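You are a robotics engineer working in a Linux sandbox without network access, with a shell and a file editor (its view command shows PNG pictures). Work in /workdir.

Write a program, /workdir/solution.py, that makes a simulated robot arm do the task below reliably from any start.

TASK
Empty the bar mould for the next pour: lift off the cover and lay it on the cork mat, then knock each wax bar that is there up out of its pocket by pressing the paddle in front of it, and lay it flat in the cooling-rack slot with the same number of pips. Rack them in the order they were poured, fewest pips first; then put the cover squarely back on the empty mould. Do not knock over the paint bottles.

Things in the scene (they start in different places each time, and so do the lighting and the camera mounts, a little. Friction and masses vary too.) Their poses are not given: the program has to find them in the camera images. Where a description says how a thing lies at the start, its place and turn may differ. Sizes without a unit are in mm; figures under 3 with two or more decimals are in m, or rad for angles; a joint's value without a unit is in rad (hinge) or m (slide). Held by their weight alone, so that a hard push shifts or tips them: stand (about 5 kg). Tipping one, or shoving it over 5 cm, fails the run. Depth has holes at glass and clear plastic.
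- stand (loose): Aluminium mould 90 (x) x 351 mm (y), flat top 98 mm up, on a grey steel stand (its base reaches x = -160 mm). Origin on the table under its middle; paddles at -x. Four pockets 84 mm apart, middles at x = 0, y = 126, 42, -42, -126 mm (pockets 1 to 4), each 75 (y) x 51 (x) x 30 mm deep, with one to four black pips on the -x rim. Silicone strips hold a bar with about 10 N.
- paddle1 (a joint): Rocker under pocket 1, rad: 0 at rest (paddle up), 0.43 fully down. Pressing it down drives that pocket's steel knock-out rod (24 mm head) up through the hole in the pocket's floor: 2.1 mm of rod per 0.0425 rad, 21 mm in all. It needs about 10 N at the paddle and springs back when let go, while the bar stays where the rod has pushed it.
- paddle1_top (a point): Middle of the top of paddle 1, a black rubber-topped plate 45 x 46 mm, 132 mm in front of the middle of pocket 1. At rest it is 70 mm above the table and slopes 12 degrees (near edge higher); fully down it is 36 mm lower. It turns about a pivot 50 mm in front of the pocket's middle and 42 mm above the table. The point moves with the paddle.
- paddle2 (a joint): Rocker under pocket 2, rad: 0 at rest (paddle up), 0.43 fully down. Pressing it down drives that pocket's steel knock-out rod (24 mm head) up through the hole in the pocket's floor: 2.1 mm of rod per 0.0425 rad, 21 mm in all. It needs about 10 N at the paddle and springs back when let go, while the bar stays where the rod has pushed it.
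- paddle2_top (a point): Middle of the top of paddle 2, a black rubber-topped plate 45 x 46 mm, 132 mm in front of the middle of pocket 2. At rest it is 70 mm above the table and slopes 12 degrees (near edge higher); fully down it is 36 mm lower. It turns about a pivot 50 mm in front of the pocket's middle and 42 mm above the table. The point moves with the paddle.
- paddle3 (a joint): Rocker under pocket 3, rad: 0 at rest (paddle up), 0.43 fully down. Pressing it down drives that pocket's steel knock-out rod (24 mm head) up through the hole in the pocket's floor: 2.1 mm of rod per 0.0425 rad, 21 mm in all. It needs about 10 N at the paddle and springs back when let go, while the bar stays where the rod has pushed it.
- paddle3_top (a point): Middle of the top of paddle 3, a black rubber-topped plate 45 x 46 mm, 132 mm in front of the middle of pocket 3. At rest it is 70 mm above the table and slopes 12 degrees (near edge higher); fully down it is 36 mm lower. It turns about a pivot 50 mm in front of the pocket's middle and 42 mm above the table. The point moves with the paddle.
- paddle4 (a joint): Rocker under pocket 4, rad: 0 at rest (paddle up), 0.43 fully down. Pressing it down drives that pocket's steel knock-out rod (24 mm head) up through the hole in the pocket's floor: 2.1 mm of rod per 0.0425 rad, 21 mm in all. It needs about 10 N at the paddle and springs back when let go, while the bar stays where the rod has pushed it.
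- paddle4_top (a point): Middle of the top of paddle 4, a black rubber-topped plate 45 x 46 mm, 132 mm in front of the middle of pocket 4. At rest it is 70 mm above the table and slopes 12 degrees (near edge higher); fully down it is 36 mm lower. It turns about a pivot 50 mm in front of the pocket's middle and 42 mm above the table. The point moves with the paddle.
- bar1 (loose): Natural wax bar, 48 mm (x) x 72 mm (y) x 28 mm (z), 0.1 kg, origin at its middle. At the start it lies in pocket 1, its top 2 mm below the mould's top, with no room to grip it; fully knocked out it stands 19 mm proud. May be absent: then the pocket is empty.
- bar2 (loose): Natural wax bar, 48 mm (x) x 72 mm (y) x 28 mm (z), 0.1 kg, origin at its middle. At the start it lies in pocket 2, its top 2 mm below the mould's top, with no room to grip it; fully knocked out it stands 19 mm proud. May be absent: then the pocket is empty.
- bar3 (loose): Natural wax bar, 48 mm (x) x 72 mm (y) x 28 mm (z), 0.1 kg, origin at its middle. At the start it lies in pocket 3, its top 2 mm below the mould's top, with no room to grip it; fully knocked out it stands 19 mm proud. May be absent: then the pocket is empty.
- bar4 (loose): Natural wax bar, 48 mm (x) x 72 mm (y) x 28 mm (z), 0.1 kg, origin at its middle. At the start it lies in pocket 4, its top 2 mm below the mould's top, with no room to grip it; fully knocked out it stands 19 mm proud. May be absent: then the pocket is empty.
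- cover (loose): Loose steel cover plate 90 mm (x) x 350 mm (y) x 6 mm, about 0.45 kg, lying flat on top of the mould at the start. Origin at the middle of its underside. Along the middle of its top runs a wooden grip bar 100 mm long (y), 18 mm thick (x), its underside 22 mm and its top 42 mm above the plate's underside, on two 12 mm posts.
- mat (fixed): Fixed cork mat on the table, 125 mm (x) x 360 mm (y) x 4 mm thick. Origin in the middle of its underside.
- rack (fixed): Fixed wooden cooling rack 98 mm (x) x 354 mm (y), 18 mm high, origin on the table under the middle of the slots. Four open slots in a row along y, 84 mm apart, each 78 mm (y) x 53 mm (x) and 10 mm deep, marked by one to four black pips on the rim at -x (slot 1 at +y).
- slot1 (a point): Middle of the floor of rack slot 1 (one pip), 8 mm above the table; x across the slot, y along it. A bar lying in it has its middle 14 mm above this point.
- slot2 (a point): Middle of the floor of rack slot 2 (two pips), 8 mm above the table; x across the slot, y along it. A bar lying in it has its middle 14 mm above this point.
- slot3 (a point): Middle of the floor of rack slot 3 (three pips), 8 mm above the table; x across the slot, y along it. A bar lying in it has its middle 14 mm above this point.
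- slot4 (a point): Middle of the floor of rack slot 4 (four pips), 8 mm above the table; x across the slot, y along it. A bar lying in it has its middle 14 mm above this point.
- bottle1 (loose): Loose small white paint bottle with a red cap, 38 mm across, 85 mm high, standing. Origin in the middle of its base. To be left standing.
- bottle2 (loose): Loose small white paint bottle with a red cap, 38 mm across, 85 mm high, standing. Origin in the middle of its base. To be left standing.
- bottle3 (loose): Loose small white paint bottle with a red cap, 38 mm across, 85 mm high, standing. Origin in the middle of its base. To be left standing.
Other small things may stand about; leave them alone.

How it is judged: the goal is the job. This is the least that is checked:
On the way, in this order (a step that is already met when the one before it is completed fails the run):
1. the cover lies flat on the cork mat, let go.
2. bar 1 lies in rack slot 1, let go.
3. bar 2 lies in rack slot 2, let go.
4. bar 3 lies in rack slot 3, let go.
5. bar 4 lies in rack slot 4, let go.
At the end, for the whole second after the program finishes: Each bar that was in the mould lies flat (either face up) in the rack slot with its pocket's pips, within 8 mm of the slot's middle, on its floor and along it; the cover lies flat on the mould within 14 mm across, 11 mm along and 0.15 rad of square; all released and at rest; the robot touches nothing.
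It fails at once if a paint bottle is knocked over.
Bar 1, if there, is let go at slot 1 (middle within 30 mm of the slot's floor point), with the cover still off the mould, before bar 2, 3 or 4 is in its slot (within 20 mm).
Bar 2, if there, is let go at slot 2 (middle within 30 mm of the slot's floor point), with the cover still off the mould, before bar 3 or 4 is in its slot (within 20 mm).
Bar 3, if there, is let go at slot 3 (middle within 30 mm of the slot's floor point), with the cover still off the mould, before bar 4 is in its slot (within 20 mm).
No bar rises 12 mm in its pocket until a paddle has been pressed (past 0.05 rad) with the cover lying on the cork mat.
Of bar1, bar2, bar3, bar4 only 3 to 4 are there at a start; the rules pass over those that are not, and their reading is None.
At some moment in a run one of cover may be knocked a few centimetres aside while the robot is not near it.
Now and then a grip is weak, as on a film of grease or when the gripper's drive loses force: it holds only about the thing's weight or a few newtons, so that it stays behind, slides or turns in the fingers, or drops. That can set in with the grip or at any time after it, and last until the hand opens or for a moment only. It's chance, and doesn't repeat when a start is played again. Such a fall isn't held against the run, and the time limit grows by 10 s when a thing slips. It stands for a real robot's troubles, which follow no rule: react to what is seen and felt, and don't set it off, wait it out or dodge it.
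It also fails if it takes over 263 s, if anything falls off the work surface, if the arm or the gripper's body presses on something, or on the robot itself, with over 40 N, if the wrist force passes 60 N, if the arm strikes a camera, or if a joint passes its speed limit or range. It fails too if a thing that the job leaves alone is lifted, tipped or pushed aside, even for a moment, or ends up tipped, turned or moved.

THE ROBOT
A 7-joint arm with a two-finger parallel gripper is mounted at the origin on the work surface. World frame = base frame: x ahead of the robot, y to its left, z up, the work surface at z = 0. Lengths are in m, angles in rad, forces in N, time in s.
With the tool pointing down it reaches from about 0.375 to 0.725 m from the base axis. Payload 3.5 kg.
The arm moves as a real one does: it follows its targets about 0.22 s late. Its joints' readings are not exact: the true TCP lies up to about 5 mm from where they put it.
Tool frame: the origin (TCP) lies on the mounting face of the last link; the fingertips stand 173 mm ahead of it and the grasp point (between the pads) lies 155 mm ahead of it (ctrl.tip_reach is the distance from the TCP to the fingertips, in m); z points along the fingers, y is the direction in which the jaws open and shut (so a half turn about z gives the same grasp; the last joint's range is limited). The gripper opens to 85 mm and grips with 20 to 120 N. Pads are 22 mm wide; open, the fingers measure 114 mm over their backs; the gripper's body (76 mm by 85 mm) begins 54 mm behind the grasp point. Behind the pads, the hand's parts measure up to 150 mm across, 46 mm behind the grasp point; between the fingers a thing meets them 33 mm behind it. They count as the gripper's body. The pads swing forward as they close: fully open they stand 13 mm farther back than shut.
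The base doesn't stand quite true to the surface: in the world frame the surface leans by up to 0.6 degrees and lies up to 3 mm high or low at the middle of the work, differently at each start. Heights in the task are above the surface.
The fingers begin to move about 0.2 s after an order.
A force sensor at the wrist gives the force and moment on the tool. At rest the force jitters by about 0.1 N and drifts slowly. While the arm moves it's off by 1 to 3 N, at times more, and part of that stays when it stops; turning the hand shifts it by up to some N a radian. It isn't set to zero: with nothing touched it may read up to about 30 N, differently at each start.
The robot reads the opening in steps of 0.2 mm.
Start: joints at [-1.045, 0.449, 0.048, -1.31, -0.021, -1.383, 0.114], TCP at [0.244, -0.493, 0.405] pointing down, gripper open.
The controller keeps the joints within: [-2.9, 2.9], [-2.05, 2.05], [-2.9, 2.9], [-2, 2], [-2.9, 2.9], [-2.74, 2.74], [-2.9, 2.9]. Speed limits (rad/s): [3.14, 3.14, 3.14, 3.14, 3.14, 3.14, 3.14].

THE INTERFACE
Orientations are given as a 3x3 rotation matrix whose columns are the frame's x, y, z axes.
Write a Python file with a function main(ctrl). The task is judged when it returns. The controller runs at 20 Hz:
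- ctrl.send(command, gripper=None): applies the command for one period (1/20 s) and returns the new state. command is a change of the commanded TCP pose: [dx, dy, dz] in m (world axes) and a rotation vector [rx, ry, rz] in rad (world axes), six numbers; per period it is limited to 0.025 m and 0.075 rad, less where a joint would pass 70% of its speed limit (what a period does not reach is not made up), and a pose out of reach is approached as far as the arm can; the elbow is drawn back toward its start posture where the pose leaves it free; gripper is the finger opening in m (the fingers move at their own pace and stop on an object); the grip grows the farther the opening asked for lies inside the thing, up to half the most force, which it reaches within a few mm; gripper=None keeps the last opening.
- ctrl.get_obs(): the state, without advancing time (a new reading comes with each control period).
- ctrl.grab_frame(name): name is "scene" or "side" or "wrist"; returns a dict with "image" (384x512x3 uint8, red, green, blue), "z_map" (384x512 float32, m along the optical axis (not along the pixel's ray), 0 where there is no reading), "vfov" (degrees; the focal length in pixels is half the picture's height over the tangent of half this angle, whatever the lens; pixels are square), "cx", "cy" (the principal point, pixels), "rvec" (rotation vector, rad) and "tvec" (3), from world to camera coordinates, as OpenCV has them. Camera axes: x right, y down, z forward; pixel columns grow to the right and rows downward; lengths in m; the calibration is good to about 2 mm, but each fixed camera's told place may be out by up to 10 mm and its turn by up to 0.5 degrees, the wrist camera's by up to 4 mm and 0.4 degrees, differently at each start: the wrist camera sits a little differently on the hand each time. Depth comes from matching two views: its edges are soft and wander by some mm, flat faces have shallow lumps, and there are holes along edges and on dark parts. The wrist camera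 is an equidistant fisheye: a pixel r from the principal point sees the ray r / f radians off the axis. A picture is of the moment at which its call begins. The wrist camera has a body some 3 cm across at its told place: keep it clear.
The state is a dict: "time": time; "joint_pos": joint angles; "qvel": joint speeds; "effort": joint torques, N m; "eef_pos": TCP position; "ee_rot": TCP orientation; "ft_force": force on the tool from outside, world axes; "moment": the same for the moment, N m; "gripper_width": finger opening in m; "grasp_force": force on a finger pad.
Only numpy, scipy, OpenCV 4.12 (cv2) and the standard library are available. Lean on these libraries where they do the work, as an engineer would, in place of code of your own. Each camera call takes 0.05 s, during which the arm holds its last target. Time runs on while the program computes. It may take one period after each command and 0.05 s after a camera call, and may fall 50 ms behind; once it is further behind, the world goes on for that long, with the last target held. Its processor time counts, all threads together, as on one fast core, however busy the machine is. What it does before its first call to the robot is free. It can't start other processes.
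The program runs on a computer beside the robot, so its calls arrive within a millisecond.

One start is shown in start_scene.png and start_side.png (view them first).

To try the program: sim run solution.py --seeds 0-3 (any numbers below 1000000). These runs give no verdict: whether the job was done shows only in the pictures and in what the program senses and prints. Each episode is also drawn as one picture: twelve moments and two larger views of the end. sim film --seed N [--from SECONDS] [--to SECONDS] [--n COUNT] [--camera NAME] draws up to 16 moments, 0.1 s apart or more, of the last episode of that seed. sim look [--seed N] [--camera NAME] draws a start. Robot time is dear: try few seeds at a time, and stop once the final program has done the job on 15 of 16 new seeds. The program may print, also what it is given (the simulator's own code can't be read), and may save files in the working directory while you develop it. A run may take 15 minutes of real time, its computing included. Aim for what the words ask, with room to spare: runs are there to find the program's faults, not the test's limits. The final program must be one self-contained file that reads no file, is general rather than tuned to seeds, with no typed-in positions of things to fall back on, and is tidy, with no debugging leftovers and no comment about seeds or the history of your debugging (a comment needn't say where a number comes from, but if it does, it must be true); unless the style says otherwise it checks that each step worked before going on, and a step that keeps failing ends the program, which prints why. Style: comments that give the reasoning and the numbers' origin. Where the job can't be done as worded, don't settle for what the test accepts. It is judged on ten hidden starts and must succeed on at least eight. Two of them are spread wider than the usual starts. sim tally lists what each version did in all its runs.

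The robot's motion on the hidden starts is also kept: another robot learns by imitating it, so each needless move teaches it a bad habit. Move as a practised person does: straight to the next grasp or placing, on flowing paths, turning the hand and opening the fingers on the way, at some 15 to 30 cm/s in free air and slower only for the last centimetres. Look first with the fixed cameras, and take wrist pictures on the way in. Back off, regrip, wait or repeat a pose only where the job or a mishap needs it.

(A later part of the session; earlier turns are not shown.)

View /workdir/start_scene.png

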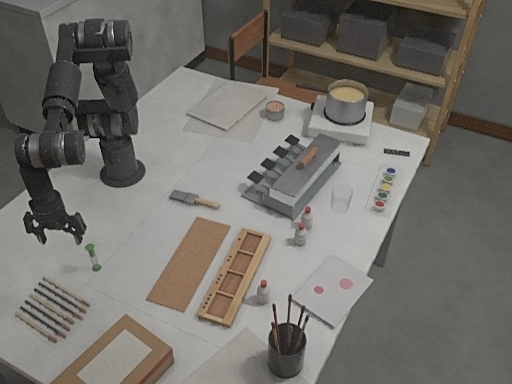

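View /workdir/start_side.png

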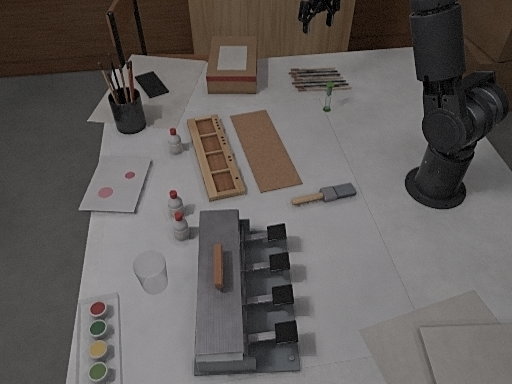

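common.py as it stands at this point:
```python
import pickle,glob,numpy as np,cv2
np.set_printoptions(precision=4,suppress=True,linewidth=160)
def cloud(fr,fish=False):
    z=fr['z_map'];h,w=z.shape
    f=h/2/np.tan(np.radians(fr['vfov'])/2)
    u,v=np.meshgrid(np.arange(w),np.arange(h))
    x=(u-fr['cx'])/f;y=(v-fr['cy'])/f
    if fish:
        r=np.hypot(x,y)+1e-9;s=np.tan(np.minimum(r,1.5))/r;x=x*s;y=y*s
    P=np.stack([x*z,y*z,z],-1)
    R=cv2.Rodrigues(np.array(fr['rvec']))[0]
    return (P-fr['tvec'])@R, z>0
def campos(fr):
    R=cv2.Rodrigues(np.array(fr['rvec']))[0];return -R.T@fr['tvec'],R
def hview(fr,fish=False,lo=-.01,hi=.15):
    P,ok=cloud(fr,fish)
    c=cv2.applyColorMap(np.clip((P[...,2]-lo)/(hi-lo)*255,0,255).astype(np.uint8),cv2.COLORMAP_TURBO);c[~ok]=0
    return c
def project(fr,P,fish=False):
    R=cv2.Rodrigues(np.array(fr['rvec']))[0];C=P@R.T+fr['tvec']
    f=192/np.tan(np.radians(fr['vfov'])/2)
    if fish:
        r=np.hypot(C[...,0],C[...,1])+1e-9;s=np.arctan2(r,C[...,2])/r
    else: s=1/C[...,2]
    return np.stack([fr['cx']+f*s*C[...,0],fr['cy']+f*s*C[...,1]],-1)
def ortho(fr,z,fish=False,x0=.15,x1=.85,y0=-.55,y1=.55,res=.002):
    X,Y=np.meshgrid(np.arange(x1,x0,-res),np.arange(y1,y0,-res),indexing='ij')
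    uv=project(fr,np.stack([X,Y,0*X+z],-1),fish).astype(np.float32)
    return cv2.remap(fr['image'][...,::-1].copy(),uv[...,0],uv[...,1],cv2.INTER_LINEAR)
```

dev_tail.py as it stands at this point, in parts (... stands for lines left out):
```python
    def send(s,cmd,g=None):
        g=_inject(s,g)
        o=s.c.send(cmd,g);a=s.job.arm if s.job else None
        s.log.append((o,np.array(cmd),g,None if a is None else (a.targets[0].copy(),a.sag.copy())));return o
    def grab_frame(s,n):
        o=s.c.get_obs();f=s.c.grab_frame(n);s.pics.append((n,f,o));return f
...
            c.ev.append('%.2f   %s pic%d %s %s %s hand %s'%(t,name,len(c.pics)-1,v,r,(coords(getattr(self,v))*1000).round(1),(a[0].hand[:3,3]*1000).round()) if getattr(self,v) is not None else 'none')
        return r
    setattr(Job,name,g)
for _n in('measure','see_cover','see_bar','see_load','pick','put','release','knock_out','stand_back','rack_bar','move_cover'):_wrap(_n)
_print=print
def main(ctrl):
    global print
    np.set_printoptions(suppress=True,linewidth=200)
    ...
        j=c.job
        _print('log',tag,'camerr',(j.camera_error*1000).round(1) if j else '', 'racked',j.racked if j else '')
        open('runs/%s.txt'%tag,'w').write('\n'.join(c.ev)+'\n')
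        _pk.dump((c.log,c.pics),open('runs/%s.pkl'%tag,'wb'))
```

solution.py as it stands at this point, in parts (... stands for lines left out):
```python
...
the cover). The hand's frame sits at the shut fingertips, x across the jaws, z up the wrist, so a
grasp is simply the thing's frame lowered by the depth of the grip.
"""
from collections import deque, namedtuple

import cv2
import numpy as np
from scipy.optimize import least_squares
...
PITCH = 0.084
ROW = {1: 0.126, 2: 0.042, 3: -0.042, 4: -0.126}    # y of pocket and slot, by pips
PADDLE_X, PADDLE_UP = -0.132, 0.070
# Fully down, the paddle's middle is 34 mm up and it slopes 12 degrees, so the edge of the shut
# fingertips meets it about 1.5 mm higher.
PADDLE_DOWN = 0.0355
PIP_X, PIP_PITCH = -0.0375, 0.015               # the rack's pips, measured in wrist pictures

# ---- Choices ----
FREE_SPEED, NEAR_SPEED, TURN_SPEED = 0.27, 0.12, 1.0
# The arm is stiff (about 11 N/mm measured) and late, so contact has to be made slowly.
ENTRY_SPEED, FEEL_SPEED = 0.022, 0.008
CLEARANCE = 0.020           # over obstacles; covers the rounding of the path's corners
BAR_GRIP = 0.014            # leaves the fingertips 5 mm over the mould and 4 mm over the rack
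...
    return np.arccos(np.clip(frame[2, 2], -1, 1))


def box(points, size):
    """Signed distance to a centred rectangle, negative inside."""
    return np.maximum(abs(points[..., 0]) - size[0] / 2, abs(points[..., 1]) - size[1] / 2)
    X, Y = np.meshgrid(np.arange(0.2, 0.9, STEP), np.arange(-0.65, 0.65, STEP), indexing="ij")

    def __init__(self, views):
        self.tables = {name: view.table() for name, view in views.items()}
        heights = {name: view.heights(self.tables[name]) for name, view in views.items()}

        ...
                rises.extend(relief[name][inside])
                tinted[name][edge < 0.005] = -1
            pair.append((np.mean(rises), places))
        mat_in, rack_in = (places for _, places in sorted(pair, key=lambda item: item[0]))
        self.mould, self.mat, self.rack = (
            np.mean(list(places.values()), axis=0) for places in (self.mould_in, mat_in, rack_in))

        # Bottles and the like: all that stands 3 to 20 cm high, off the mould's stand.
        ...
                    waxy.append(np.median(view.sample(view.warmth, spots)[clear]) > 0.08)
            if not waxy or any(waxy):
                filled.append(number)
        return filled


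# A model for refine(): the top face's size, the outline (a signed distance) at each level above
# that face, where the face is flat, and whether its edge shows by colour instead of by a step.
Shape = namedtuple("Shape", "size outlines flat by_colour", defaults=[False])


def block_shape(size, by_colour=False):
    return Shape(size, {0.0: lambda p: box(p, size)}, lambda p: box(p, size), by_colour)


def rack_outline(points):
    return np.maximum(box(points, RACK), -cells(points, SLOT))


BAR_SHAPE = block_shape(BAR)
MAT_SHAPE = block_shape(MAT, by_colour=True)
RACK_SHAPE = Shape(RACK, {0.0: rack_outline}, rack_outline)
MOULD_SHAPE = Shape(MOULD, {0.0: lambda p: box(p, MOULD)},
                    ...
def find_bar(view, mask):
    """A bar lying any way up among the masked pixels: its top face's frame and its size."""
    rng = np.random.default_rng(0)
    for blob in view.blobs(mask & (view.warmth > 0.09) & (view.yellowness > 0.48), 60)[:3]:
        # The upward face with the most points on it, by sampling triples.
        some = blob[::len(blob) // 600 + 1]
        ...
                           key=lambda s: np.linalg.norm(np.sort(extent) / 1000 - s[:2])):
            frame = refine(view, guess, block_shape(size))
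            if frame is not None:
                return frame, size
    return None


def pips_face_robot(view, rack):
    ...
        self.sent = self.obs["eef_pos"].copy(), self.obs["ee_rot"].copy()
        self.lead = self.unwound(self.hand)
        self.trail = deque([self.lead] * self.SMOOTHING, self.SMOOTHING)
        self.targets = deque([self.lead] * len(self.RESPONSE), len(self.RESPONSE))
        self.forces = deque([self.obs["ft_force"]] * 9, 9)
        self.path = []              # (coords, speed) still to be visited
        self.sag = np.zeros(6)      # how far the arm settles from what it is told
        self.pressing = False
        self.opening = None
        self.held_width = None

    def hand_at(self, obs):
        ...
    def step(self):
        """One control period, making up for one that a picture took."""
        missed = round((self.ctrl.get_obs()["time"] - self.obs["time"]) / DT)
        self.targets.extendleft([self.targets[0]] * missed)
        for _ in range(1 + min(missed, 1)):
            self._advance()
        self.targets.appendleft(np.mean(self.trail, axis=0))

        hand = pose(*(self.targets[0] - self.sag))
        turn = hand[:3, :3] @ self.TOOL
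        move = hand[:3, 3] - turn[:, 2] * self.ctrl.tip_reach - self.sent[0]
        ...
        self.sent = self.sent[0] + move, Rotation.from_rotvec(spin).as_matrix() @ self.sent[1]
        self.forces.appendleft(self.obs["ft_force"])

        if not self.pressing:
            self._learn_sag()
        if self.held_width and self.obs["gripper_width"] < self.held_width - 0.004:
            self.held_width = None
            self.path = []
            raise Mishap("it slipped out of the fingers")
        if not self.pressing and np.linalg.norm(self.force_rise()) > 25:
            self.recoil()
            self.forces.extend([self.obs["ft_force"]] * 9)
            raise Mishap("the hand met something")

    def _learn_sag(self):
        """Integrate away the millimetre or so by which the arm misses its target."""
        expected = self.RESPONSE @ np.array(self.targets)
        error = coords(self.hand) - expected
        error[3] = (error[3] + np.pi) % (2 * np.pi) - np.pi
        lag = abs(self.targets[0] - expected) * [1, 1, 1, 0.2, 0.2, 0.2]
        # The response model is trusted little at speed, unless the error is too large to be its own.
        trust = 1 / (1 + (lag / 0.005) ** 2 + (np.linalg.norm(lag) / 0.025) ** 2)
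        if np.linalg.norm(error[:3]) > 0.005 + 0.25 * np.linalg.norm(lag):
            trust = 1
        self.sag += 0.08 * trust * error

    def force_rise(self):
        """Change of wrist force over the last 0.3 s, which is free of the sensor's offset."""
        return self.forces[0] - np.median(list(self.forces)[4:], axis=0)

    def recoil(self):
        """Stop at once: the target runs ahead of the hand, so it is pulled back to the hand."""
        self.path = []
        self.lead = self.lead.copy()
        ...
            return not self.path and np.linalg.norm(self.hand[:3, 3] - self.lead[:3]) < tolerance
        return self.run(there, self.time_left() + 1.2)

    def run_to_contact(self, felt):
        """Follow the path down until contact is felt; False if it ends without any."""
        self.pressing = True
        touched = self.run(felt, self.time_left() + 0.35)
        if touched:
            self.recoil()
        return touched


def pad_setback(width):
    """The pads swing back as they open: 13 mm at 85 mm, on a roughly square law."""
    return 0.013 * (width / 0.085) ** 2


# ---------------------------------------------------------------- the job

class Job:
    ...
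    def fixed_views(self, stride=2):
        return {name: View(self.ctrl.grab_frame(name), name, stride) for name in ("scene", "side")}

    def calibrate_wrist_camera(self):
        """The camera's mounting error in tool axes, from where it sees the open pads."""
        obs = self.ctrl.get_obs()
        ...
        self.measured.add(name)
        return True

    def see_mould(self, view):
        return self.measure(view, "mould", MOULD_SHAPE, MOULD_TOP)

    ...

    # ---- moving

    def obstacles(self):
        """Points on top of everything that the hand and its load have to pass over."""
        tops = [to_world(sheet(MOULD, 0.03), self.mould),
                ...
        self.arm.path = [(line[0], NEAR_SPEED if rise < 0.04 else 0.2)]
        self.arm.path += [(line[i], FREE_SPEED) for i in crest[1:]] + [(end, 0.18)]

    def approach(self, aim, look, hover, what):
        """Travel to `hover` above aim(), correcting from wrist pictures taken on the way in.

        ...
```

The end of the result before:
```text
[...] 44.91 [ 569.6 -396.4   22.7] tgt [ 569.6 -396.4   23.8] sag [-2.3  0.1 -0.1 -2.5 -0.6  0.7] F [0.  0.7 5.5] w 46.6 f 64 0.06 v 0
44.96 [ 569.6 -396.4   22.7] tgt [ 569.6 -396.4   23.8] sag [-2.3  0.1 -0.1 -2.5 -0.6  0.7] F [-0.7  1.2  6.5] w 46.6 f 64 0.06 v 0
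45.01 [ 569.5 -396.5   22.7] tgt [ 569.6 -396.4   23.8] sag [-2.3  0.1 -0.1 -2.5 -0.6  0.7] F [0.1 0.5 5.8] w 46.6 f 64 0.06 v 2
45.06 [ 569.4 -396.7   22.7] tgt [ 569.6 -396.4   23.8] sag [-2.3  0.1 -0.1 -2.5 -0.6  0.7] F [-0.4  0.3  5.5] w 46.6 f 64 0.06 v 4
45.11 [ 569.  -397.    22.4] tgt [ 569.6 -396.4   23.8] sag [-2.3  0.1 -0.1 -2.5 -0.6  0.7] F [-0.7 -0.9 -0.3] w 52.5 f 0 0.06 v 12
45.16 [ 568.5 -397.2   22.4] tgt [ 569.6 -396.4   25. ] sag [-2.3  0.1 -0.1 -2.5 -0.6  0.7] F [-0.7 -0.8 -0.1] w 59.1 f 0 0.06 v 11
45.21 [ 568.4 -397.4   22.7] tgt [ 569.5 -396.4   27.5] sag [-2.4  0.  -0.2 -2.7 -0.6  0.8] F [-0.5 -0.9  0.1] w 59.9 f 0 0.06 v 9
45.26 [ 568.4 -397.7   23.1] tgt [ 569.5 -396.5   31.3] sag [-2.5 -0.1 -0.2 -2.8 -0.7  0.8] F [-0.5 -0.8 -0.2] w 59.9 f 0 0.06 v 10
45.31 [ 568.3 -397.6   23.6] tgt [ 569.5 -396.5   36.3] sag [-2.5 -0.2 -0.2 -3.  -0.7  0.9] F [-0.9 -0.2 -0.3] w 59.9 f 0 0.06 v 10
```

```bash
cd /workdir; cat > plot.py <<'E'
import sys,glob
from common import *
from solution import *
def load(tag):
    log=[l for l in pickle.load(open(glob.glob(f'runs/{tag}*.log')[0],'rb')) if l[3] is not None]
    t=np.array([l[0]['time'] for l in log]);H=[]
    for o,*_ in log:
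        m=np.eye(4);m[:3,:3]=o['ee_rot']@Arm.TOOL;m[:3,3]=o['eef_pos']+o['ee_rot'][:,2]*.1734;H.append(coords(m))
    H=np.array(H);T=np.array([l[3][0] for l in log]);S=np.array([l[3][1] for l in log])
    H[:,3]=T[:,3]+(H[:,3]-T[:,3]+np.pi)%(2*np.pi)-np.pi
    tt=np.arange(t[0],t[-1],.05);i=np.searchsorted(t,tt+.026,'right')-1
    f=lambda U:np.stack([np.convolve(np.r_[[U[0,k]]*15,U[i,k]],Arm.RESPONSE,'valid') for k in range(6)],1)
    Hh=np.stack([np.interp(tt,t,H[:,k]) for k in range(6)],1)
    return log,t,tt,Hh,f(T),f(T-S)
def draw(rows,a,b,name='m.png'):
    W=1800;h=230;im=np.full((h*len(rows),W,3),255,np.uint8)
    for r,(lab,t,Y,sc) in enumerate(rows):
        for s in range(int(a),int(b)+1):x=int((s-a)/(b-a)*W);cv2.line(im,(x,r*h),(x,r*h+h),(225,225,225));cv2.putText(im,str(s),(x,r*h+h-3),0,.4,(0,0,0))
        for q in(-.5,0,.5):cv2.line(im,(0,int(r*h+h/2+q*h/2)),(W,int(r*h+h/2+q*h/2)),(200,200,200))
        cv2.line(im,(0,r*h),(W,r*h),(0,0,0));cv2.putText(im,f'{lab} +-{sc}',(5,r*h+15),0,.5,(0,0,0))
        for k,y in enumerate(np.array(Y).T):cv2.polylines(im,[np.c_[(t-a)/(b-a)*W,r*h+h/2-np.clip(y/sc,-1,1)*h/2].astype(np.int32)],False,[(0,0,220),(0,150,0),(220,0,0),(0,160,200),(200,0,200),(160,160,0),(0,0,0)][k],1,cv2.LINE_AA)
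    cv2.imwrite(name,im)
if __name__=='__main__':
    log,t,tt,H,E,E2=load(sys.argv[1]);a,b=map(float,sys.argv[2:4])
    draw([('vel',tt,np.c_[np.gradient(H[:,:3],.05,axis=0),np.linalg.norm(np.gradient(H[:,:3],.05,axis=0),axis=1)],.35),('err vs target mm',tt,(H-E)[:,:3]*1000,5),('disturbance mm',tt,(H-E2)[:,:3]*1000,6),('dist ang mrad',tt,(H-E2)[:,3:]*1000,15),
    ('qvel',t,[l[0]['qvel'] for l in log],.5),('F',t,[l[0]['ft_force']-log[0][0]['ft_force'] for l in log],20),('w,f',t,[(l[0]['gripper_width']*1000,l[0]['grasp_force']) for l in log],90)],a,b)
E
python3 plot.py 072015 26 51
```

View /workdir/m.png

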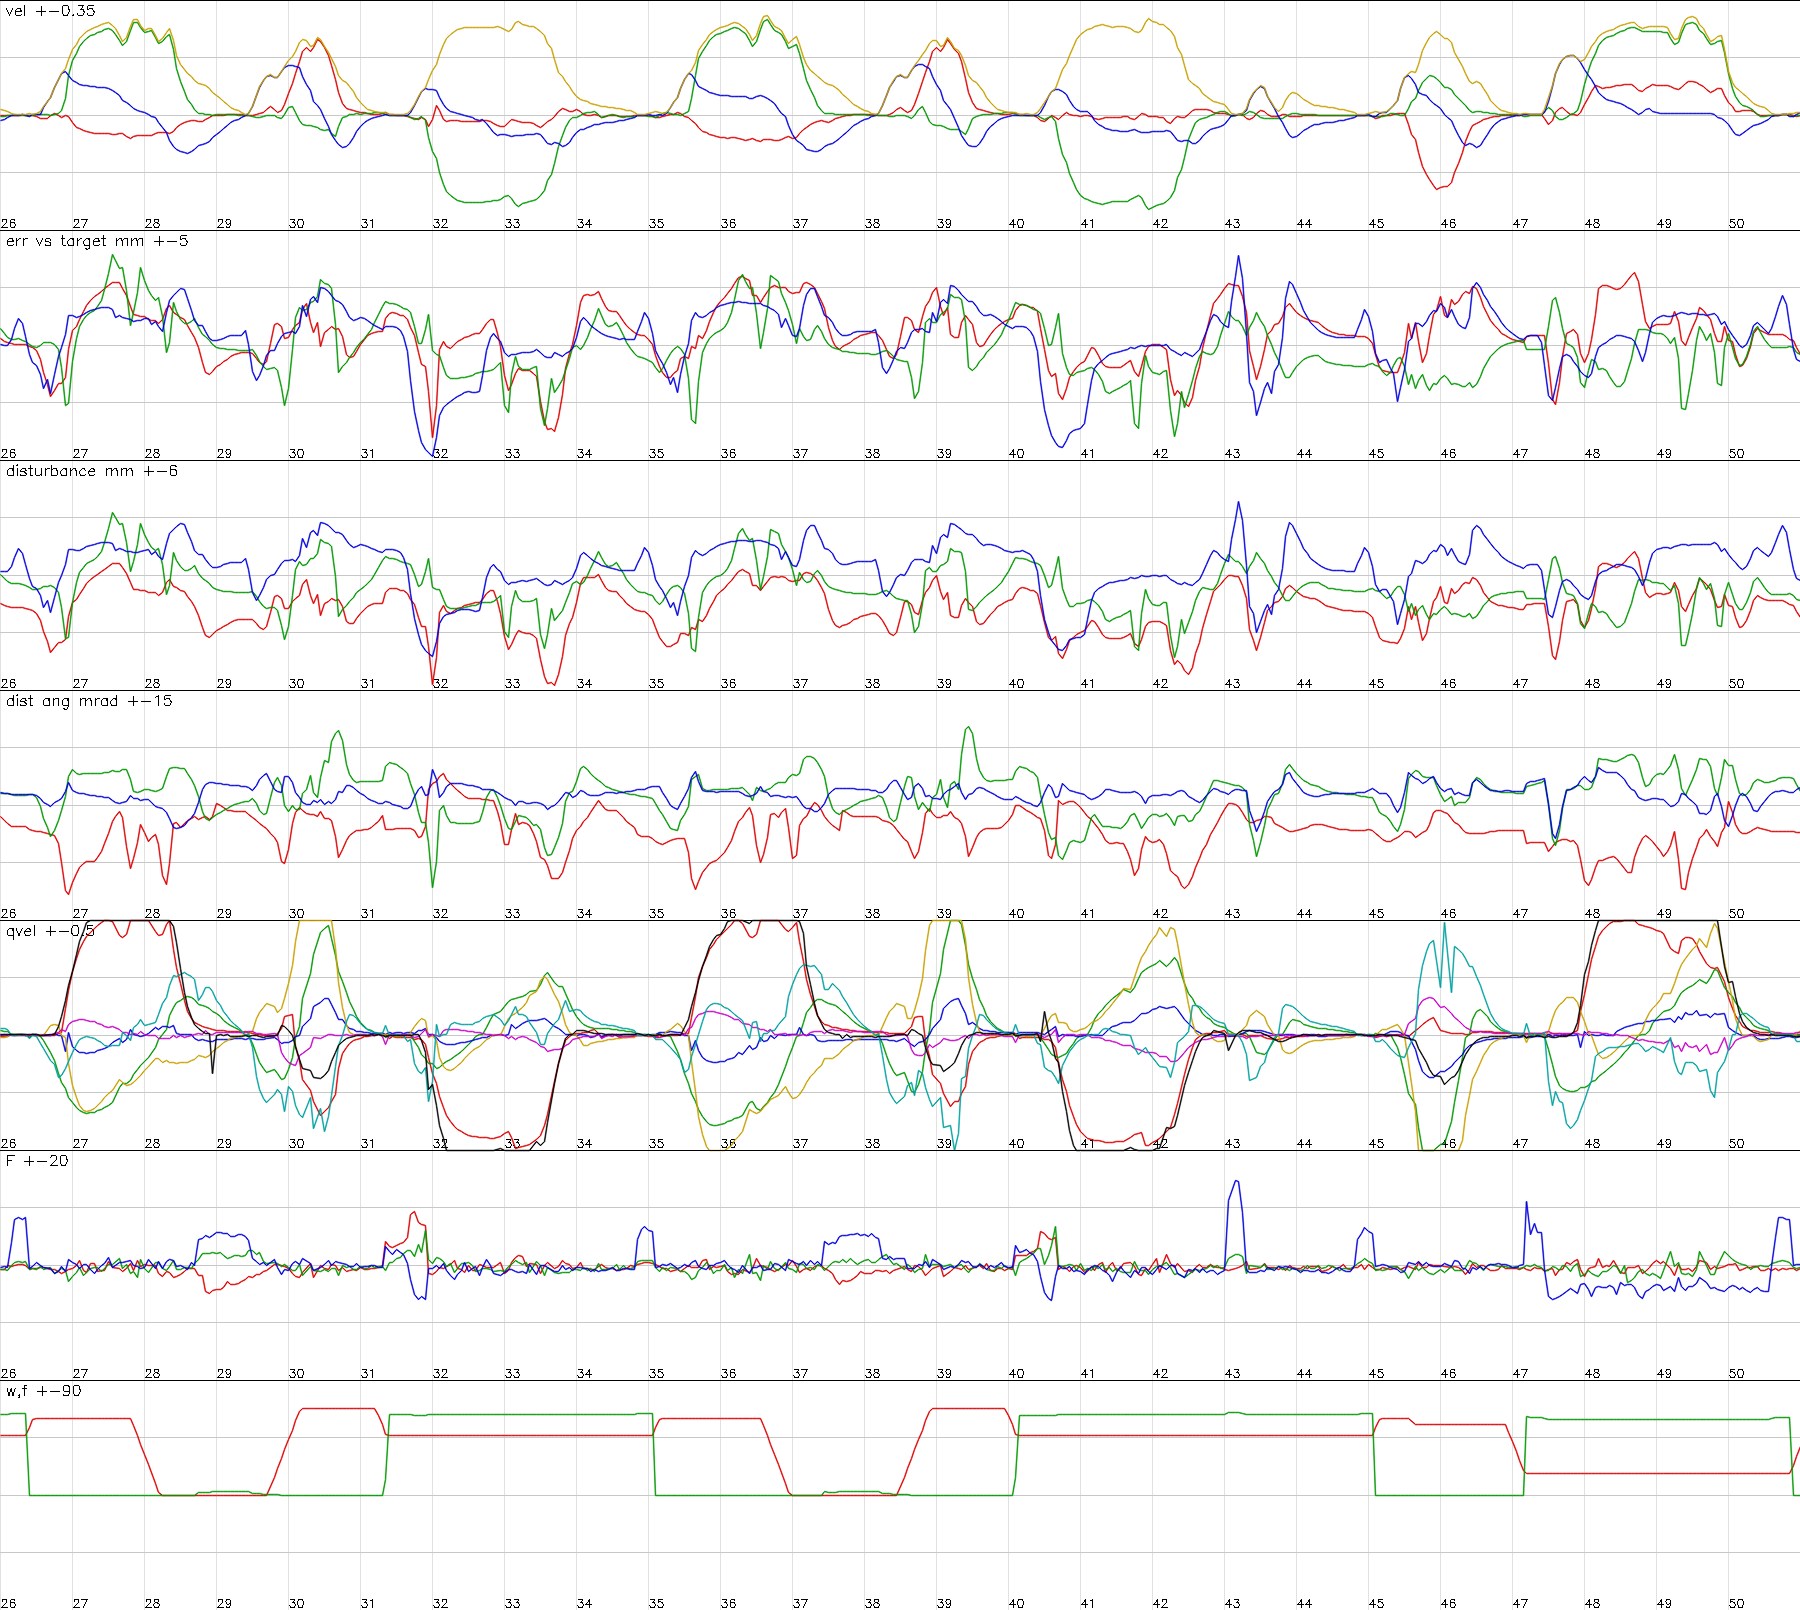

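```bash
cd /workdir; python3 - <<'E'
s=open('solution.py').read()
def rep(a,b):
    global s
    assert s.count(a)==1,a
    s=s.replace(a,b)
rep('''# Fully down, the paddle's middle is 34 mm up and it slopes 12 degrees, so the edge of the shut
# fingertips meets it about 1.5 mm higher.
PADDLE_DOWN = 0.0355
''','''PADDLE_DOWN = 0.034
''')
rep("ENTRY_SPEED, FEEL_SPEED = 0.022, 0.008","ENTRY_SPEED, FEEL_SPEED = 0.025, 0.008")
rep("TRIES = 5","TRIES = 6")
rep('''        self.targets = deque([self.lead] * len(self.RESPONSE), len(self.RESPONSE))''','''        self.commands = deque([self.lead] * len(self.RESPONSE), len(self.RESPONSE))''')
rep('''        self.pressing = False
        self.opening = None
''','''        self.feeling = False        # contact is expected
        self.touching = False       # contact is made, so the arm's misses are not its own
        self.opening = None
''')
rep('''        self.targets.extendleft([self.targets[0]] * missed)''','''        self.commands.extendleft([self.commands[0]] * missed)''')
rep('''        self.targets.appendleft(np.mean(self.trail, axis=0))

        hand = pose(*(self.targets[0] - self.sag))''','''        self.commands.appendleft(np.mean(self.trail, axis=0) - self.sag)

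        hand = pose(*self.commands[0])''')
rep('''        if not self.pressing:
            self._learn_sag()''','''        if not self.touching:
            self._learn_sag()''')
rep('''        if not self.pressing and np.linalg.norm''','''        if not (self.feeling or self.touching) and np.linalg.norm''')
a=s.index('    def _learn_sag');b=s.index('    def force_rise')
s=s[:a]+'''    def _learn_sag(self):
        """Track the 2 to 3 mm by which friction makes the arm miss: as much as a slot's play.

        The reading is compared with the modelled response to what was sent, so the arm's lag
        does not enter the loop and the gain can be high.
        """
        expected = self.RESPONSE @ np.array(self.commands)
        change = coords(self.hand) - expected - self.sag
        change[3] = (change[3] + np.pi) % (2 * np.pi) - np.pi
        lag = abs(self.commands[0] - expected) * [1, 1, 1, 0.2, 0.2, 0.2]
        # The model is trusted little at speed, unless the miss is too large to be its fault.
        gain = np.array([0.4, 0.4, 0.08, 0.08, 0.08, 0.08])
        gain /= 1 + (lag / 0.005) ** 2 + (np.linalg.norm(lag) / 0.025) ** 2
        if np.linalg.norm(change[:3]) > 0.006 + 0.25 * np.linalg.norm(lag):
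            gain = np.maximum(gain, 0.08)
        self.sag += gain * change

'''+s[b:]
a=s.index('    def run_to_contact');b=s.index('def pad_setback')
s=s[:a]+'''    def run_to_contact(self, felt):
        """Follow the path down until contact is felt, or to its end."""
        self.feeling = True
        try:
            if self.run(felt, self.time_left() + 0.3):
                self.recoil()
        finally:
            self.feeling = False
        self.touching = True


'''+s[b:]
rep('''        self.mould, self.mat, self.rack = (
            np.mean(list(places.values()), axis=0) for places in (self.mould_in, mat_in, rack_in))''','''        self.mould, self.mat, self.rack = (np.mean(list(places.values()), axis=0)
                                           for places in (self.mould_in, self.mat_in, self.rack_in))''')
rep('''        mat_in, rack_in = (places''','''        self.mat_in, self.rack_in = (places''')
rep('''        self.tables = {name''','''        self.eyes = {name: view.eye for name, view in views.items()}
        self.tables = {name''')
rep('''        return filled

''','''        return filled

    def cover_off_mat(self, name, view):
        """How far the grip bar is from over the mat's middle; 0 if this camera cannot tell."""
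        table, mat = self.tables[name], pose(*self.mat_in[name])
        spots = to_world(sheet((0.16, 0.26), 0.004), mat)
        spots[:, 2] = plane_height(table, spots) + MAT_TOP + COVER[2] + HANDLE_TOP
        height = view.sample(view.heights(table), spots)
        hit = np.column_stack([view.sample(view.grid[..., i], spots) for i in range(3)])
        wood = (view.sample(view.warmth, spots) > 0.08) & (height > 0.025) & (height < 0.07)
        wood &= box(to_local(hit, pose(*self.rack_in[name])), RACK) > 0.01
        if wood.sum() < 40 or np.mean(height > 0.07) > 0.05:
            return 0.0
        return np.linalg.norm(np.median(spots[wood, :2], axis=0) - mat[:2, 3])

''')
rep("0.48), 60)[:3]:","0.48), 60)[:4]:")
a=s.index('# ---------------------------------------------------------------- the job')
s=s[:a]+'''def finger_hits(points, width, opening):
    """How many points, in the hand's frame, lie where the open hand or its camera would be."""
    x, y, z = abs(points[:, 0]), points[:, 1], points[:, 2]
    # The fingers are 14.5 mm thick at most, thinner at the tips; the pads are 22 mm wide.
    back = opening / 2 + np.where(z < 0.02, 0.010, 0.016)
    fingers = (x > width / 2) & (x < back) & (abs(y) < 0.013) & (z > pad_setback(width) - 0.001)
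    body = (x < 0.078) & (abs(y) < 0.041) & (z > 0.058)
    camera = (x < 0.025) & (abs(y + 0.070) < 0.025) & (z > 0.115)
    return np.sum(fingers | body | camera)


# ---------------------------------------------------------------- the job

# The hand's pose in the thing's frame, the thing's width there, and the opening to come in with.
Grasp = namedtuple("Grasp", "offset width opening")
HALF_TURNS = (pose(), pose(yaw=np.pi))


class Job:
    def __init__(self, ctrl):
        self.ctrl = ctrl
        self.arm = Arm(ctrl)
        self.survey = Survey(self.fixed_views(stride=1))
        self.camera_error = self.calibrate_wrist_camera()
        self.table = np.mean(list(self.survey.tables.values()), axis=0)
        self.mould = self.on_table(self.survey.mould, MOULD_TOP)
        self.rack = self.on_table(self.survey.rack, RACK_TOP)
        self.mat = self.on_table(self.survey.mat, MAT_TOP)
        self.cover = self.mould @ pose(z=COVER[2])
        self.measured = set()       # those of mould, rack and mat that the wrist camera has seen
        self.rack_as_described = None
        self.waiting, self.started, self.racked = set(ROW), set(), set()    # bars, by pips
        self.bar, self.bar_size = None, BAR         # the bar in work, while it is out of the hand
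        self.load, self.load_size = None, None      # what is carried, in the hand's frame

    # ---- looking

    def fixed_views(self, stride=2):
        return {name: View(self.ctrl.grab_frame(name), name, stride) for name in ("scene", "side")}

'''+s[s.index('    def calibrate_wrist_camera'):s.index('    def see_mould')]+'''    def pocket_level(self, view, number):
        """Height of what is in a pocket, from the mould's top; None if it is out of sight."""
        spots = to_world(sheet((0.020, 0.040), 0.005) + [0, ROW[number], 0], self.mould)
        level = view.sample(np.where(view.valid, view.grid[..., 2], np.nan), spots) - spots[:, 2]
        clear = level < BAR_PROUD + 0.006
        return np.median(level[clear]) if clear.mean() > 0.6 else None

    def see_mould(self, view):
        if not self.measure(view, "mould", MOULD_SHAPE, MOULD_TOP):
            return False
        for number in set(ROW) - self.started:
            level = self.pocket_level(view, number)
            if level is not None:
                (self.waiting.add if level > -0.007 else self.waiting.discard)(number)
        return True

    def see_rack(self, view):
        seen = self.measure(view, "rack", RACK_SHAPE, RACK_TOP)
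        if seen and self.rack_as_described is None:
            self.rack_as_described = pips_face_robot(view, self.rack)
        return seen

    def see_cover(self, view, radius=0.15):
        """The cover may have been knocked aside at any time, so it is always sought afresh."""
        if not self.measured:
            self.table = view.table()
        found = find_cover(view, self.table, self.cover[:3, 3], radius)
        if found is None:
            found = refine(view, self.cover, COVER_SHAPE, rough=True)
        if found is not None:
            self.cover = turned_like(found, self.cover)
        return found is not None

    def track_bar(self, view, guess, size):
        found = refine(view, guess, block_shape(size))
        if found is None:
            found, found_size = find_bar(view, self.bar_pixels(view, guess, 0.07))
            if found_size != size:
                return None
        return turned_like(found, guess)

    def see_bar(self, view):
        found = self.track_bar(view, self.bar, self.bar_size)
        if found is not None:
            self.bar = found
        return found is not None

    def see_load(self, view):
        """Measure the load in the hand, as it may have slid or turned there."""
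        guess = view.hand @ self.load
        if self.load_size != COVER:
            found = self.track_bar(view, guess, self.load_size)
        elif (found := refine(view, guess, COVER_SHAPE)) is None:
            found = find_cover(view, self.table, guess[:3, 3], 0.1)
        if found is not None:
            self.load = relative(view.hand, turned_like(found, guess))

    def bar_pixels(self, view, place, radius):
        """Pixels near a place that could show the bar in work: not the rack, nor another bar."""
        mask = np.linalg.norm(view.grid - place[:3, 3], axis=2) < radius
        mask &= view.heights(self.table) > BAR[2] / 2
        known = [(self.rack, RACK)] + [(self.slot(n), BAR) for n in self.racked]
        for frame, size in known + [(self.pocket(n), BAR) for n in self.waiting]:
            points = to_local(view.grid[mask], frame)
            mask[mask.copy()] = (box(points, size) > 0.004) | (points[:, 2] > 0.004)
        return mask

    def pocket(self, number):
        return self.mould @ pose(y=ROW[number])

    def slot(self, number):
        """Where the top face of a bar lying in that slot is."""
        y = -ROW[number] if self.rack_as_described is False else ROW[number]
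        return self.rack @ pose(y=y, z=BAR[2] - SLOT[2])

    # ---- moving

'''+s[s.index('    def obstacles'):s.index('    def approach')]+'''    def approach(self, aim, look, looks_at):
        """Travel to aim(), correcting it from wrist pictures taken at the given times to go.

        Returns whether the target was seen, with the hand still under way, so that the descent
        follows without a stop. Only a failed look or a large correction costs more pictures.
        """
        arm, goal, seen = self.arm, aim(), False
        self.route(goal)
        for count, time_left in enumerate([*looks_at, 0, 0, 0]):
            if count >= len(looks_at):
                if seen:
                    break
                arm.wait(0.25)
            arm.run_to(time_left)
            seen = look(self.wrist_view())
            old, goal = goal, aim()
            if close(old, goal, 0.02):
                arm.shift(old, goal)
            else:
                self.route(goal)
                seen = False
        return seen

    def last_look(self, aim, look, time_left):
        """One more picture from close by, during the descent. False if much has changed."""
        self.arm.run_to(time_left)
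        old = aim()
        look(self.wrist_view())
        if not close(old, aim(), 0.008):
            self.arm.path = []
            return False
        self.arm.shift(old, aim())
        return True

    def turning_cost(self, offset, places):
        """How far the hand must turn to hold a thing so at these places; huge if joint 7 can't."""
        hands = [turned_like(place, places[0]) @ offset for place in places]
        yaws = [self.arm.lead[3]] + [Arm.unwound(hand)[3] for hand in hands[:2]]
        beyond = max(abs(Arm.last_joint(hand)) for hand in hands) - 2.82
        return abs(np.diff(yaws)).sum() + 1000 * max(beyond, 0)

    def easier_turn(self, offset, places):
        return min((offset @ turn for turn in HALF_TURNS), key=lambda o: self.turning_cost(o, places))

    def pick(self, where, look, looks_at, grasp, size, what):
        """Grip the thing at where()."""
        arm = self.arm

        def aim():
            return where() @ grasp.offset

        arm.opening = grasp.opening
        if not self.approach(lambda: aim() @ pose(z=0.04), look, looks_at):
            raise Mishap(f"the wrist camera cannot make out the {what}")
        arm.add(aim(), NEAR_SPEED)
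        if not self.last_look(aim, look, 0.05):
            raise Mishap(f"the {what} moved")
        # The fingers start 0.2 s late, by when the hand has covered the last few millimetres.
        arm.arrive(0.007)
        arm.opening = grasp.width - SQUEEZE
        arm.wait(0.2)
        arm.touching = True
        arm.run(lambda: arm.obs["gripper_width"] < grasp.width + 0.002, 1.0)
        arm.wait(0.1)
        if abs(arm.obs["gripper_width"] - grasp.width) > 0.004:
            raise Mishap(f"the fingers did not close on the {what}")
        arm.held_width = arm.obs["gripper_width"]
        self.load, self.load_size = relative(arm.hand, where()), size
        self.load[0, 3] = 0         # the jaws centre it

        # Straight up, until it is sure to be out of a pocket before the path turns.
        arm.touching = False
        arm.add(pose(z=0.042) @ pose(*arm.lead), NEAR_SPEED)
        arm.run_to(0)

    def put(self, where, look, sink, what):
        """Lower the load to where() until it rests; `sink` is how far it enters a recess."""
        arm = self.arm
        turn = relative(where(), turned_like(where(), arm.hand @ self.load))

        def aim():
            return where() @ turn @ np.linalg.inv(self.load)

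        def look_at_both(view):
            self.see_load(view)
            arm.step()
            return look(view)

        def above(height):
            return pose(z=height) @ aim()

        # The first look comes soon after the lift, to catch a load that has slid.
        distance = np.linalg.norm(aim()[:2, 3] - arm.lead[:2])
        looks_at = [distance / FREE_SPEED - 0.3, 0.55, 0.1] if distance > 0.35 else [0.55, 0.1]
        self.approach(lambda: above(sink + 0.025), look_at_both, looks_at)
        for _ in range(3):
            # A slot is entered slowly from 9 mm up, which lets the arm settle sideways.
            arm.add(above(sink + (0.009 if sink else 0.004)), 0.08)
            slow = arm.time_left()
            arm.add(aim(), ENTRY_SPEED)
            arm.add(above(-0.005), FEEL_SPEED)
            if self.last_look(aim, look_at_both, arm.time_left() - slow):
                break
            self.approach(lambda: above(sink + 0.025), look_at_both, [0.0])
        else:
            arm.add(above(-0.005), ENTRY_SPEED)

        for retries in (2, 1, 0):
            # The sensor is off by up to 3 N in motion.
            arm.run_to_contact(lambda: arm.force_rise()[2] > 4)
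            short = arm.hand[2, 3] - aim()[2, 3]
            if short < 0.006 or not retries:
                return
            print(f"touched {short * 1000:.0f} mm too high on the {what}; aiming again")
            look_at_both(self.wrist_view())
            arm.add(pose(z=0.003) @ pose(*arm.lead), 0.05)
            arm.add(above(short + 0.004), 0.05)
            arm.run_to(0)
            arm.touching = False
            arm.wait(0.3)
            arm.add(aim(), ENTRY_SPEED)
            arm.add(above(-0.005), FEEL_SPEED)

    def release(self, opening, meanwhile=None):
        """Open the fingers, start upwards and return a picture of what was left behind."""
        arm = self.arm
        width, arm.held_width, arm.opening = arm.obs["gripper_width"], None, opening
        arm.path = []
        arm.step()
        if meanwhile:
            meanwhile()
        arm.run(lambda: arm.obs["gripper_width"] > width + 0.001, 0.6)
        arm.touching = False
        self.load = self.load_size = None
        arm.add(pose(*arm.lead) @ pose(z=0.04), 0.15)
        arm.run_to(0.1)
        return self.wrist_view()

    def search(self, look):
        """After a mishap: let go, rise, and look round the spot until look() finds the thing."""
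        arm = self.arm
        spot = pose(*arm.hand[:2, 3], 0.0, arm.lead[3])
        arm.path, arm.touching = [], False
        if arm.held_width:
            arm.add(pose(z=-0.15) @ pose(*arm.lead), ENTRY_SPEED)
            arm.run_to_contact(lambda: arm.force_rise()[2] > 4)
            arm.path, arm.touching = [], False
        width = arm.obs["gripper_width"]
        arm.held_width, arm.opening = None, min(max(width + 0.02, 0.068), 0.085)
        self.load = self.load_size = None
        if arm.obs["grasp_force"] > 1:
            arm.run(lambda: arm.obs["gripper_width"] > width + 0.003, 0.6)
        # The camera looks past the fingers on the hand's -y side, hence the offset.
        for x, y in ((0, 0.03), (0, 0.15), (-0.1, 0), (0.1, 0), (0, -0.1)):
            vantage = spot @ pose(x, y, 0.19)
            radius = np.linalg.norm(vantage[:2, 3])
            vantage[:2, 3] *= np.clip(radius, 0.40, 0.70) / radius      # within the arm's reach
            self.route(vantage)
            arm.arrive(0.015)
            view = self.wrist_view()
            if look(view):
                return view
        return None

    # ---- the cover

    def move_cover(self, where, look, what, meanwhile=None):
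        def in_place():
            x, y, z, yaw = coords(relative(where(), turned_like(self.cover, where())))[:4]
            # A little over half of what the mould allows; the rest is for the measuring error.
            return abs(x) < 0.008 and abs(y) < 0.007 and abs(z) < 0.004 and abs(yaw) < 0.05

        for _ in range(TRIES):
            # Ahead of the bars, choose a turn of the hand that will serve for them as well.
            places = [self.cover, where()]
            places += [self.slot(n) for n in self.waiting]
            places += [self.pocket(n) @ pose(x=PADDLE_X) for n in self.waiting]
            grasp = Grasp(self.easier_turn(pose(z=HANDLE_TOP - HANDLE_GRIP), places), HANDLE[0], 0.055)
            try:
                self.pick(lambda: self.cover, self.see_cover, [0.6, 0.1], grasp, COVER, "cover")
                self.put(where, look, 0.0, what)
                self.cover = self.arm.hand @ self.load
                if self.see_cover(self.release(grasp.opening, meanwhile)) and in_place():
                    return
                print(f"the cover does not lie squarely on the {what}")
            except Mishap as mishap:
                print(f"cover: {mishap}")
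                if self.load is not None:
                    self.cover = self.arm.hand @ self.load
            if self.search(lambda view: self.see_cover(view, radius=0.3)) is None:
                raise Failure("the cover's grip bar is nowhere to be seen")
            if in_place():
                return
        raise Failure(f"could not lay the cover on the {what}")

    def cover_to_mat(self):
        def look(view):
            self.see_rack(view)
            self.arm.step()
            return self.measure(view, "mat", MAT_SHAPE, MAT_TOP) or "mat" in self.measured

        def count_bars():
            self.waiting = set(self.survey.filled_pockets(self.fixed_views()))

        self.move_cover(lambda: self.mat @ pose(z=COVER[2]), look, "mat", count_bars)

    def cover_to_mould(self):
        # The cover hides most of the mould, which was measured while the bars were knocked out.
        self.move_cover(lambda: self.mould @ pose(z=COVER[2]), lambda view: True, "mould")

    def cover_knocked_off_mat(self):
        """Asks the fixed camera on the mat's side of the table, which the arm does not block."""
        name = min(self.survey.eyes, key=lambda n: abs(self.survey.eyes[n][1] - self.mat[1, 3]))
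        return self.survey.cover_off_mat(name, View(self.ctrl.grab_frame(name), name)) > 0.025

    # ---- the bars

    def go_to_paddle(self, number):
        """Bring the shut fingers over a paddle; returns the hand's pose on touching it."""
        pocket = self.pocket(number)
        turn = self.easier_turn(pose(), [pocket @ pose(x=PADDLE_X), self.slot(number), pocket])

        def aim():
            return self.pocket(number) @ pose(PADDLE_X, 0, PADDLE_UP - MOULD_TOP) @ turn

        def look(view):
            self.arm.opening = 0.0
            return self.see_mould(view)

        if not self.approach(lambda: aim() @ pose(z=0.025), look, [0.6, 0.1]):
            raise Failure("the wrist camera cannot make out the mould")
        return aim()

    def press_paddle(self, number, top):
        arm = self.arm
        # The paddle's middle swings 4 mm outwards on its way down.
        bottom = top.copy()
        bottom[:3, 3] += self.mould[:3, :3] @ [-0.004, 0, PADDLE_DOWN - PADDLE_UP]
        arm.add(top, NEAR_SPEED)
        arm.add(bottom @ pose(z=0.005), 0.08)
        arm.add(bottom @ pose(z=-0.001), ENTRY_SPEED)
        free = np.median(arm.forces, axis=0)[2]
        arm.touching = True

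        def at_stop():
            # The paddle takes about 10 N all the way; its stop shows as a sudden rise on top of that.
            low = arm.hand[2, 3] < bottom[2, 3] + 0.006
            return arm.obs["ft_force"][2] - free > 24 or low and arm.force_rise()[2] > 4

        arm.run_to_contact(at_stop)
        arm.add(top, 0.2)
        arm.run_to(0)
        arm.touching = False
        self.bar, self.bar_size = self.pocket(number) @ pose(z=BAR_PROUD), BAR

    def stuck_in_pocket(self, view):
        """The pocket, if any, in which the bar in work lies too deep to be gripped."""
        for number in set(ROW) - self.waiting:
            level = self.pocket_level(view, number)
            if level is not None and -0.007 < level < BAR_GRIP:
                return number
        return None

    def seated(self, number):
        error = relative(self.slot(number), self.bar)
        return (self.bar_size == BAR and np.linalg.norm(error[:2, 3]) < 0.006
                and error[2, 3] < 0.003 and tilt(error) < 0.06)

    def plain_grasp(self, number):
        offset = pose(z=-BAR_GRIP - pad_setback(BAR[0]))
        return Grasp(self.easier_turn(offset, [self.bar, self.slot(number)]), BAR[0], 0.068)

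    def free_grasp(self, view, number):
        """The least obstructed grasp of a fallen bar, and whether it can go straight to the slot.

        That takes a bar lying flat, held across. Any other is held by its top face's longer side.
        """
        size = self.bar_size
        points = to_local(view.points, self.bar)
        points = points[(np.linalg.norm(points, axis=1) < 0.2)
                        & ((box(points, size) > 0.004) | (points[:, 2] > 0.004))]
        options = []
        for direct in (True, False) if size == BAR else (False,):
            width, length = size[:2] if direct else size[1::-1]
            target = self.slot(number) if direct else self.resting_place()
            for slide, depth, spare, turn in product(
                    (0, -0.5, 0.5, -1, 1), (BAR_GRIP, 0.009), (0.020, 0.010), HALF_TURNS):
                offset = pose(yaw=0 if direct else np.pi / 2) @ turn
                offset = offset @ pose(y=slide * (length / 2 - 0.012), z=-depth - pad_setback(width))
                grasp = Grasp(offset, width, min(width + spare, 0.085))
                # A few hits are stray points at edges; a real obstacle gives dozens.
                cost = max(finger_hits(to_local(points, offset), *grasp[1:]) - 3, 0)
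                cost += 12 * (not direct) + 3 * abs(slide) + 3 * (depth < BAR_GRIP) + (spare < 0.02)
                options.append((cost + self.turning_cost(offset, [self.bar, target]), grasp, direct))
        cost, grasp, direct = min(options, key=lambda option: option[0])
        if cost > 40:
            raise Failure(f"bar {number} has fallen where the fingers cannot get at it")
        return grasp, direct

    def resting_place(self):
        """Where a badly lying bar is put down for a new grip: on the outer end of the cover.

        A bar on edge is leant 0.75 rad, past its tipping angle (0.53 at most), and falls flat.
        """
        width, _, height = self.bar_size
        cover = turned_like(self.cover, self.mat)
        end = max((cover @ pose(y=y) for y in (-0.12, 0.12)), key=lambda e: np.hypot(*e[:2, 3]))
        if self.bar_size == BAR:
            return end @ pose(z=height)
        return end @ pose(x=-height / 2, pitch=0.75) @ pose(x=-width / 2, z=height)

    def find_again(self, number):
        """Find the bar after a mishap and get it ready; returns as free_grasp(), None if seated."""
        def look(view):
            self.see_mould(view)
            self.bar, size = find_bar(view, self.bar_pixels(view, view.hand, 0.45))
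            self.bar_size = size or BAR
            return size or self.stuck_in_pocket(view)

        view = self.search(look)
        if view is None:
            raise Failure(f"bar {number} is nowhere to be seen")
        if pocket := self.stuck_in_pocket(view):
            self.press_paddle(pocket, self.go_to_paddle(pocket))
            return self.plain_grasp(number), True
        return None if self.seated(number) else self.free_grasp(view, number)

    def rack_bar(self, number):
        """Take the knocked-up bar to its slot."""
        def look(view):
            if self.stuck_in_pocket(view):
                raise Mishap("it is not far enough out of the pocket")
            return self.see_bar(view)

        plan = self.plain_grasp(number), True
        for _ in range(TRIES):
            grasp, direct = plan
            try:
                self.pick(lambda: self.bar, look, [0.1], grasp, self.bar_size, "bar")
                self.bar = None
                if direct:
                    self.put(lambda: self.slot(number), self.see_rack, SLOT[2], "rack")
                    self.bar = self.arm.hand @ self.load
                    if self.see_bar(self.release(0.060)) and self.seated(number):
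                        return
                    print(f"bar {number} is not seated")
                else:
                    self.put(self.resting_place, self.see_cover, 0.0, "cover")
                    self.release(grasp.opening)
            except Mishap as mishap:
                print(f"bar {number}: {mishap}")
            plan = self.find_again(number)
            if plan is None:
                return
        raise Failure(f"could not rack bar {number}")

    def run(self):
        self.cover_to_mat()
        relaid = False
        while self.waiting:
            number = min(self.waiting)
            top = self.go_to_paddle(number)
            if number != min(self.waiting, default=None):
                continue        # the wrist camera has corrected the count
            if not (self.started or relaid) and self.cover_knocked_off_mat():
                print("the cover has been knocked aside; laying it on the mat again")
                relaid = True
                self.cover_to_mat()
                continue
            self.press_paddle(number, top)
            self.waiting.remove(number)
            self.started.add(number)
            self.rack_bar(number)
            self.racked.add(number)
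            self.bar = None
        self.cover_to_mould()
        self.arm.arrive(0.003)


def main(ctrl):
    try:
        Job(ctrl).run()
        print("done: the bars are racked and the cover is back on the mould")
    except (Failure, Mishap) as reason:
        print(f"stopped: {reason}")
'''
rep("from collections import deque, namedtuple\n","from collections import deque, namedtuple\nfrom itertools import product\n")
rep('''                return frame, size
    return None
''','''                return frame, size
    return None, None
''')
rep('''def box(points''','''def close(frame, other, distance):
    change = relative(frame, other)
    angle = Rotation.from_matrix(change[:3, :3]).magnitude()
    return np.linalg.norm(change[:3, 3]) < distance and angle < 0.12


def box(points''')
rep("BAR_SHAPE = block_shape(BAR)\n","")
open('solution.py','w').write(s)
s=open('dev_tail.py').read()
rep("a.targets[0].copy()","a.commands[0]+a.sag")
rep("'knock_out','stand_back'","'go_to_paddle','press_paddle','search','find_again'")
rep("        _pk.dump((c.log,c.pics),open('runs/%s.pkl'%tag,'wb'))","""        _pk.dump(c.log,open('runs/%s.log'%tag,'wb'))
        for i in range(0,len(c.pics),30):_pk.dump(c.pics[i:i+30],open('runs/%s.%03d.pics'%(tag,i),'wb'))""")
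rep("_print=print\n","""_com=Survey.cover_off_mat
def _c2(s,n,v):
    r=_com(s,n,v);_print('off mat',n,round(r*1000,1));return r
Survey.cover_off_mat=_c2
_print=print
""")
open('dev_tail.py','w').write(s)
E
df -h /workdir | tail -1; cat solution.py dev_tail.py > dev.py; time sim run dev.py --seeds 2-5
```

```text
/dev/vda        252G  2.1G   80G   3% /
seed 2: ran (55.14 s, 0.34 s of it while the program computed)
  peaks (forces smoothed over 0.04 s; joint_speed as a share of its limit): {'wrist_N': 20.31, 'joint_speed': 0.3}
  printed:
    off mat scene 13.6
    17.82 !! touched 9 mm too high on the rack; aiming again
    53.73 !! done: the bars are racked and the cover is back on the mould
    log 073021_12448 camerr [-2.6  0.3  0.8] racked {1, 2, 3, 4}
seed 3: ran (54.64 s, 0.39 s of it while the program computed)
  peaks (forces smoothed over 0.04 s; joint_speed as a share of its limit): {'wrist_N': 14.49, 'joint_speed': 0.27}
  printed:
    off mat side 2.2
    14.76 !! touched 10 mm too high on the rack; aiming again
    15.96 !! touched 9 mm too high on the rack; aiming again
    53.16 !! done: the bars are racked and the cover is back on the mould
    log 072910_12450 camerr [ 0.6 -0.1 -1.4] racked {1, 2, 3, 4}
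seed 4: ran (57.07 s, 0.32 s of it while the program computed)
  peaks (forces smoothed over 0.04 s; joint_speed as a share of its limit): {'wrist_N': 10.99, 'joint_speed': 0.33}
  printed:
    off mat scene 0.6
    55.67 !! done: the bars are racked and the cover is back on the mould
    log 072915_12451 camerr [ 1.4 -0.3  2.7] racked {1, 2, 3, 4}
seed 5: ran (54.75 s, 0.4 s of it while the program computed)
  peaks (forces smoothed over 0.04 s; joint_speed as a share of its limit): {'wrist_N': 13.01, 'joint_speed': 0.28}
  printed:
    4.08 !! cover: it slipped out of the fingers
    off mat side 7.2
    53.33 !! done: the bars are racked and the cover is back on the mould
    log 072935_12452 camerr [3.4 0.9 1.7] racked {1, 2, 3, 4}
seed 2 drawn, picture: /workdir/pics/film_20_2.png
seed 3 drawn, picture: /workdir/pics/film_20_3.png
seed 4 drawn, picture: /workdir/pics/film_20_4.png
seed 5 drawn, picture: /workdir/pics/film_20_5.png
4 run

real	4m18.583s
user	0m0.067s
sys	0m0.010s
```

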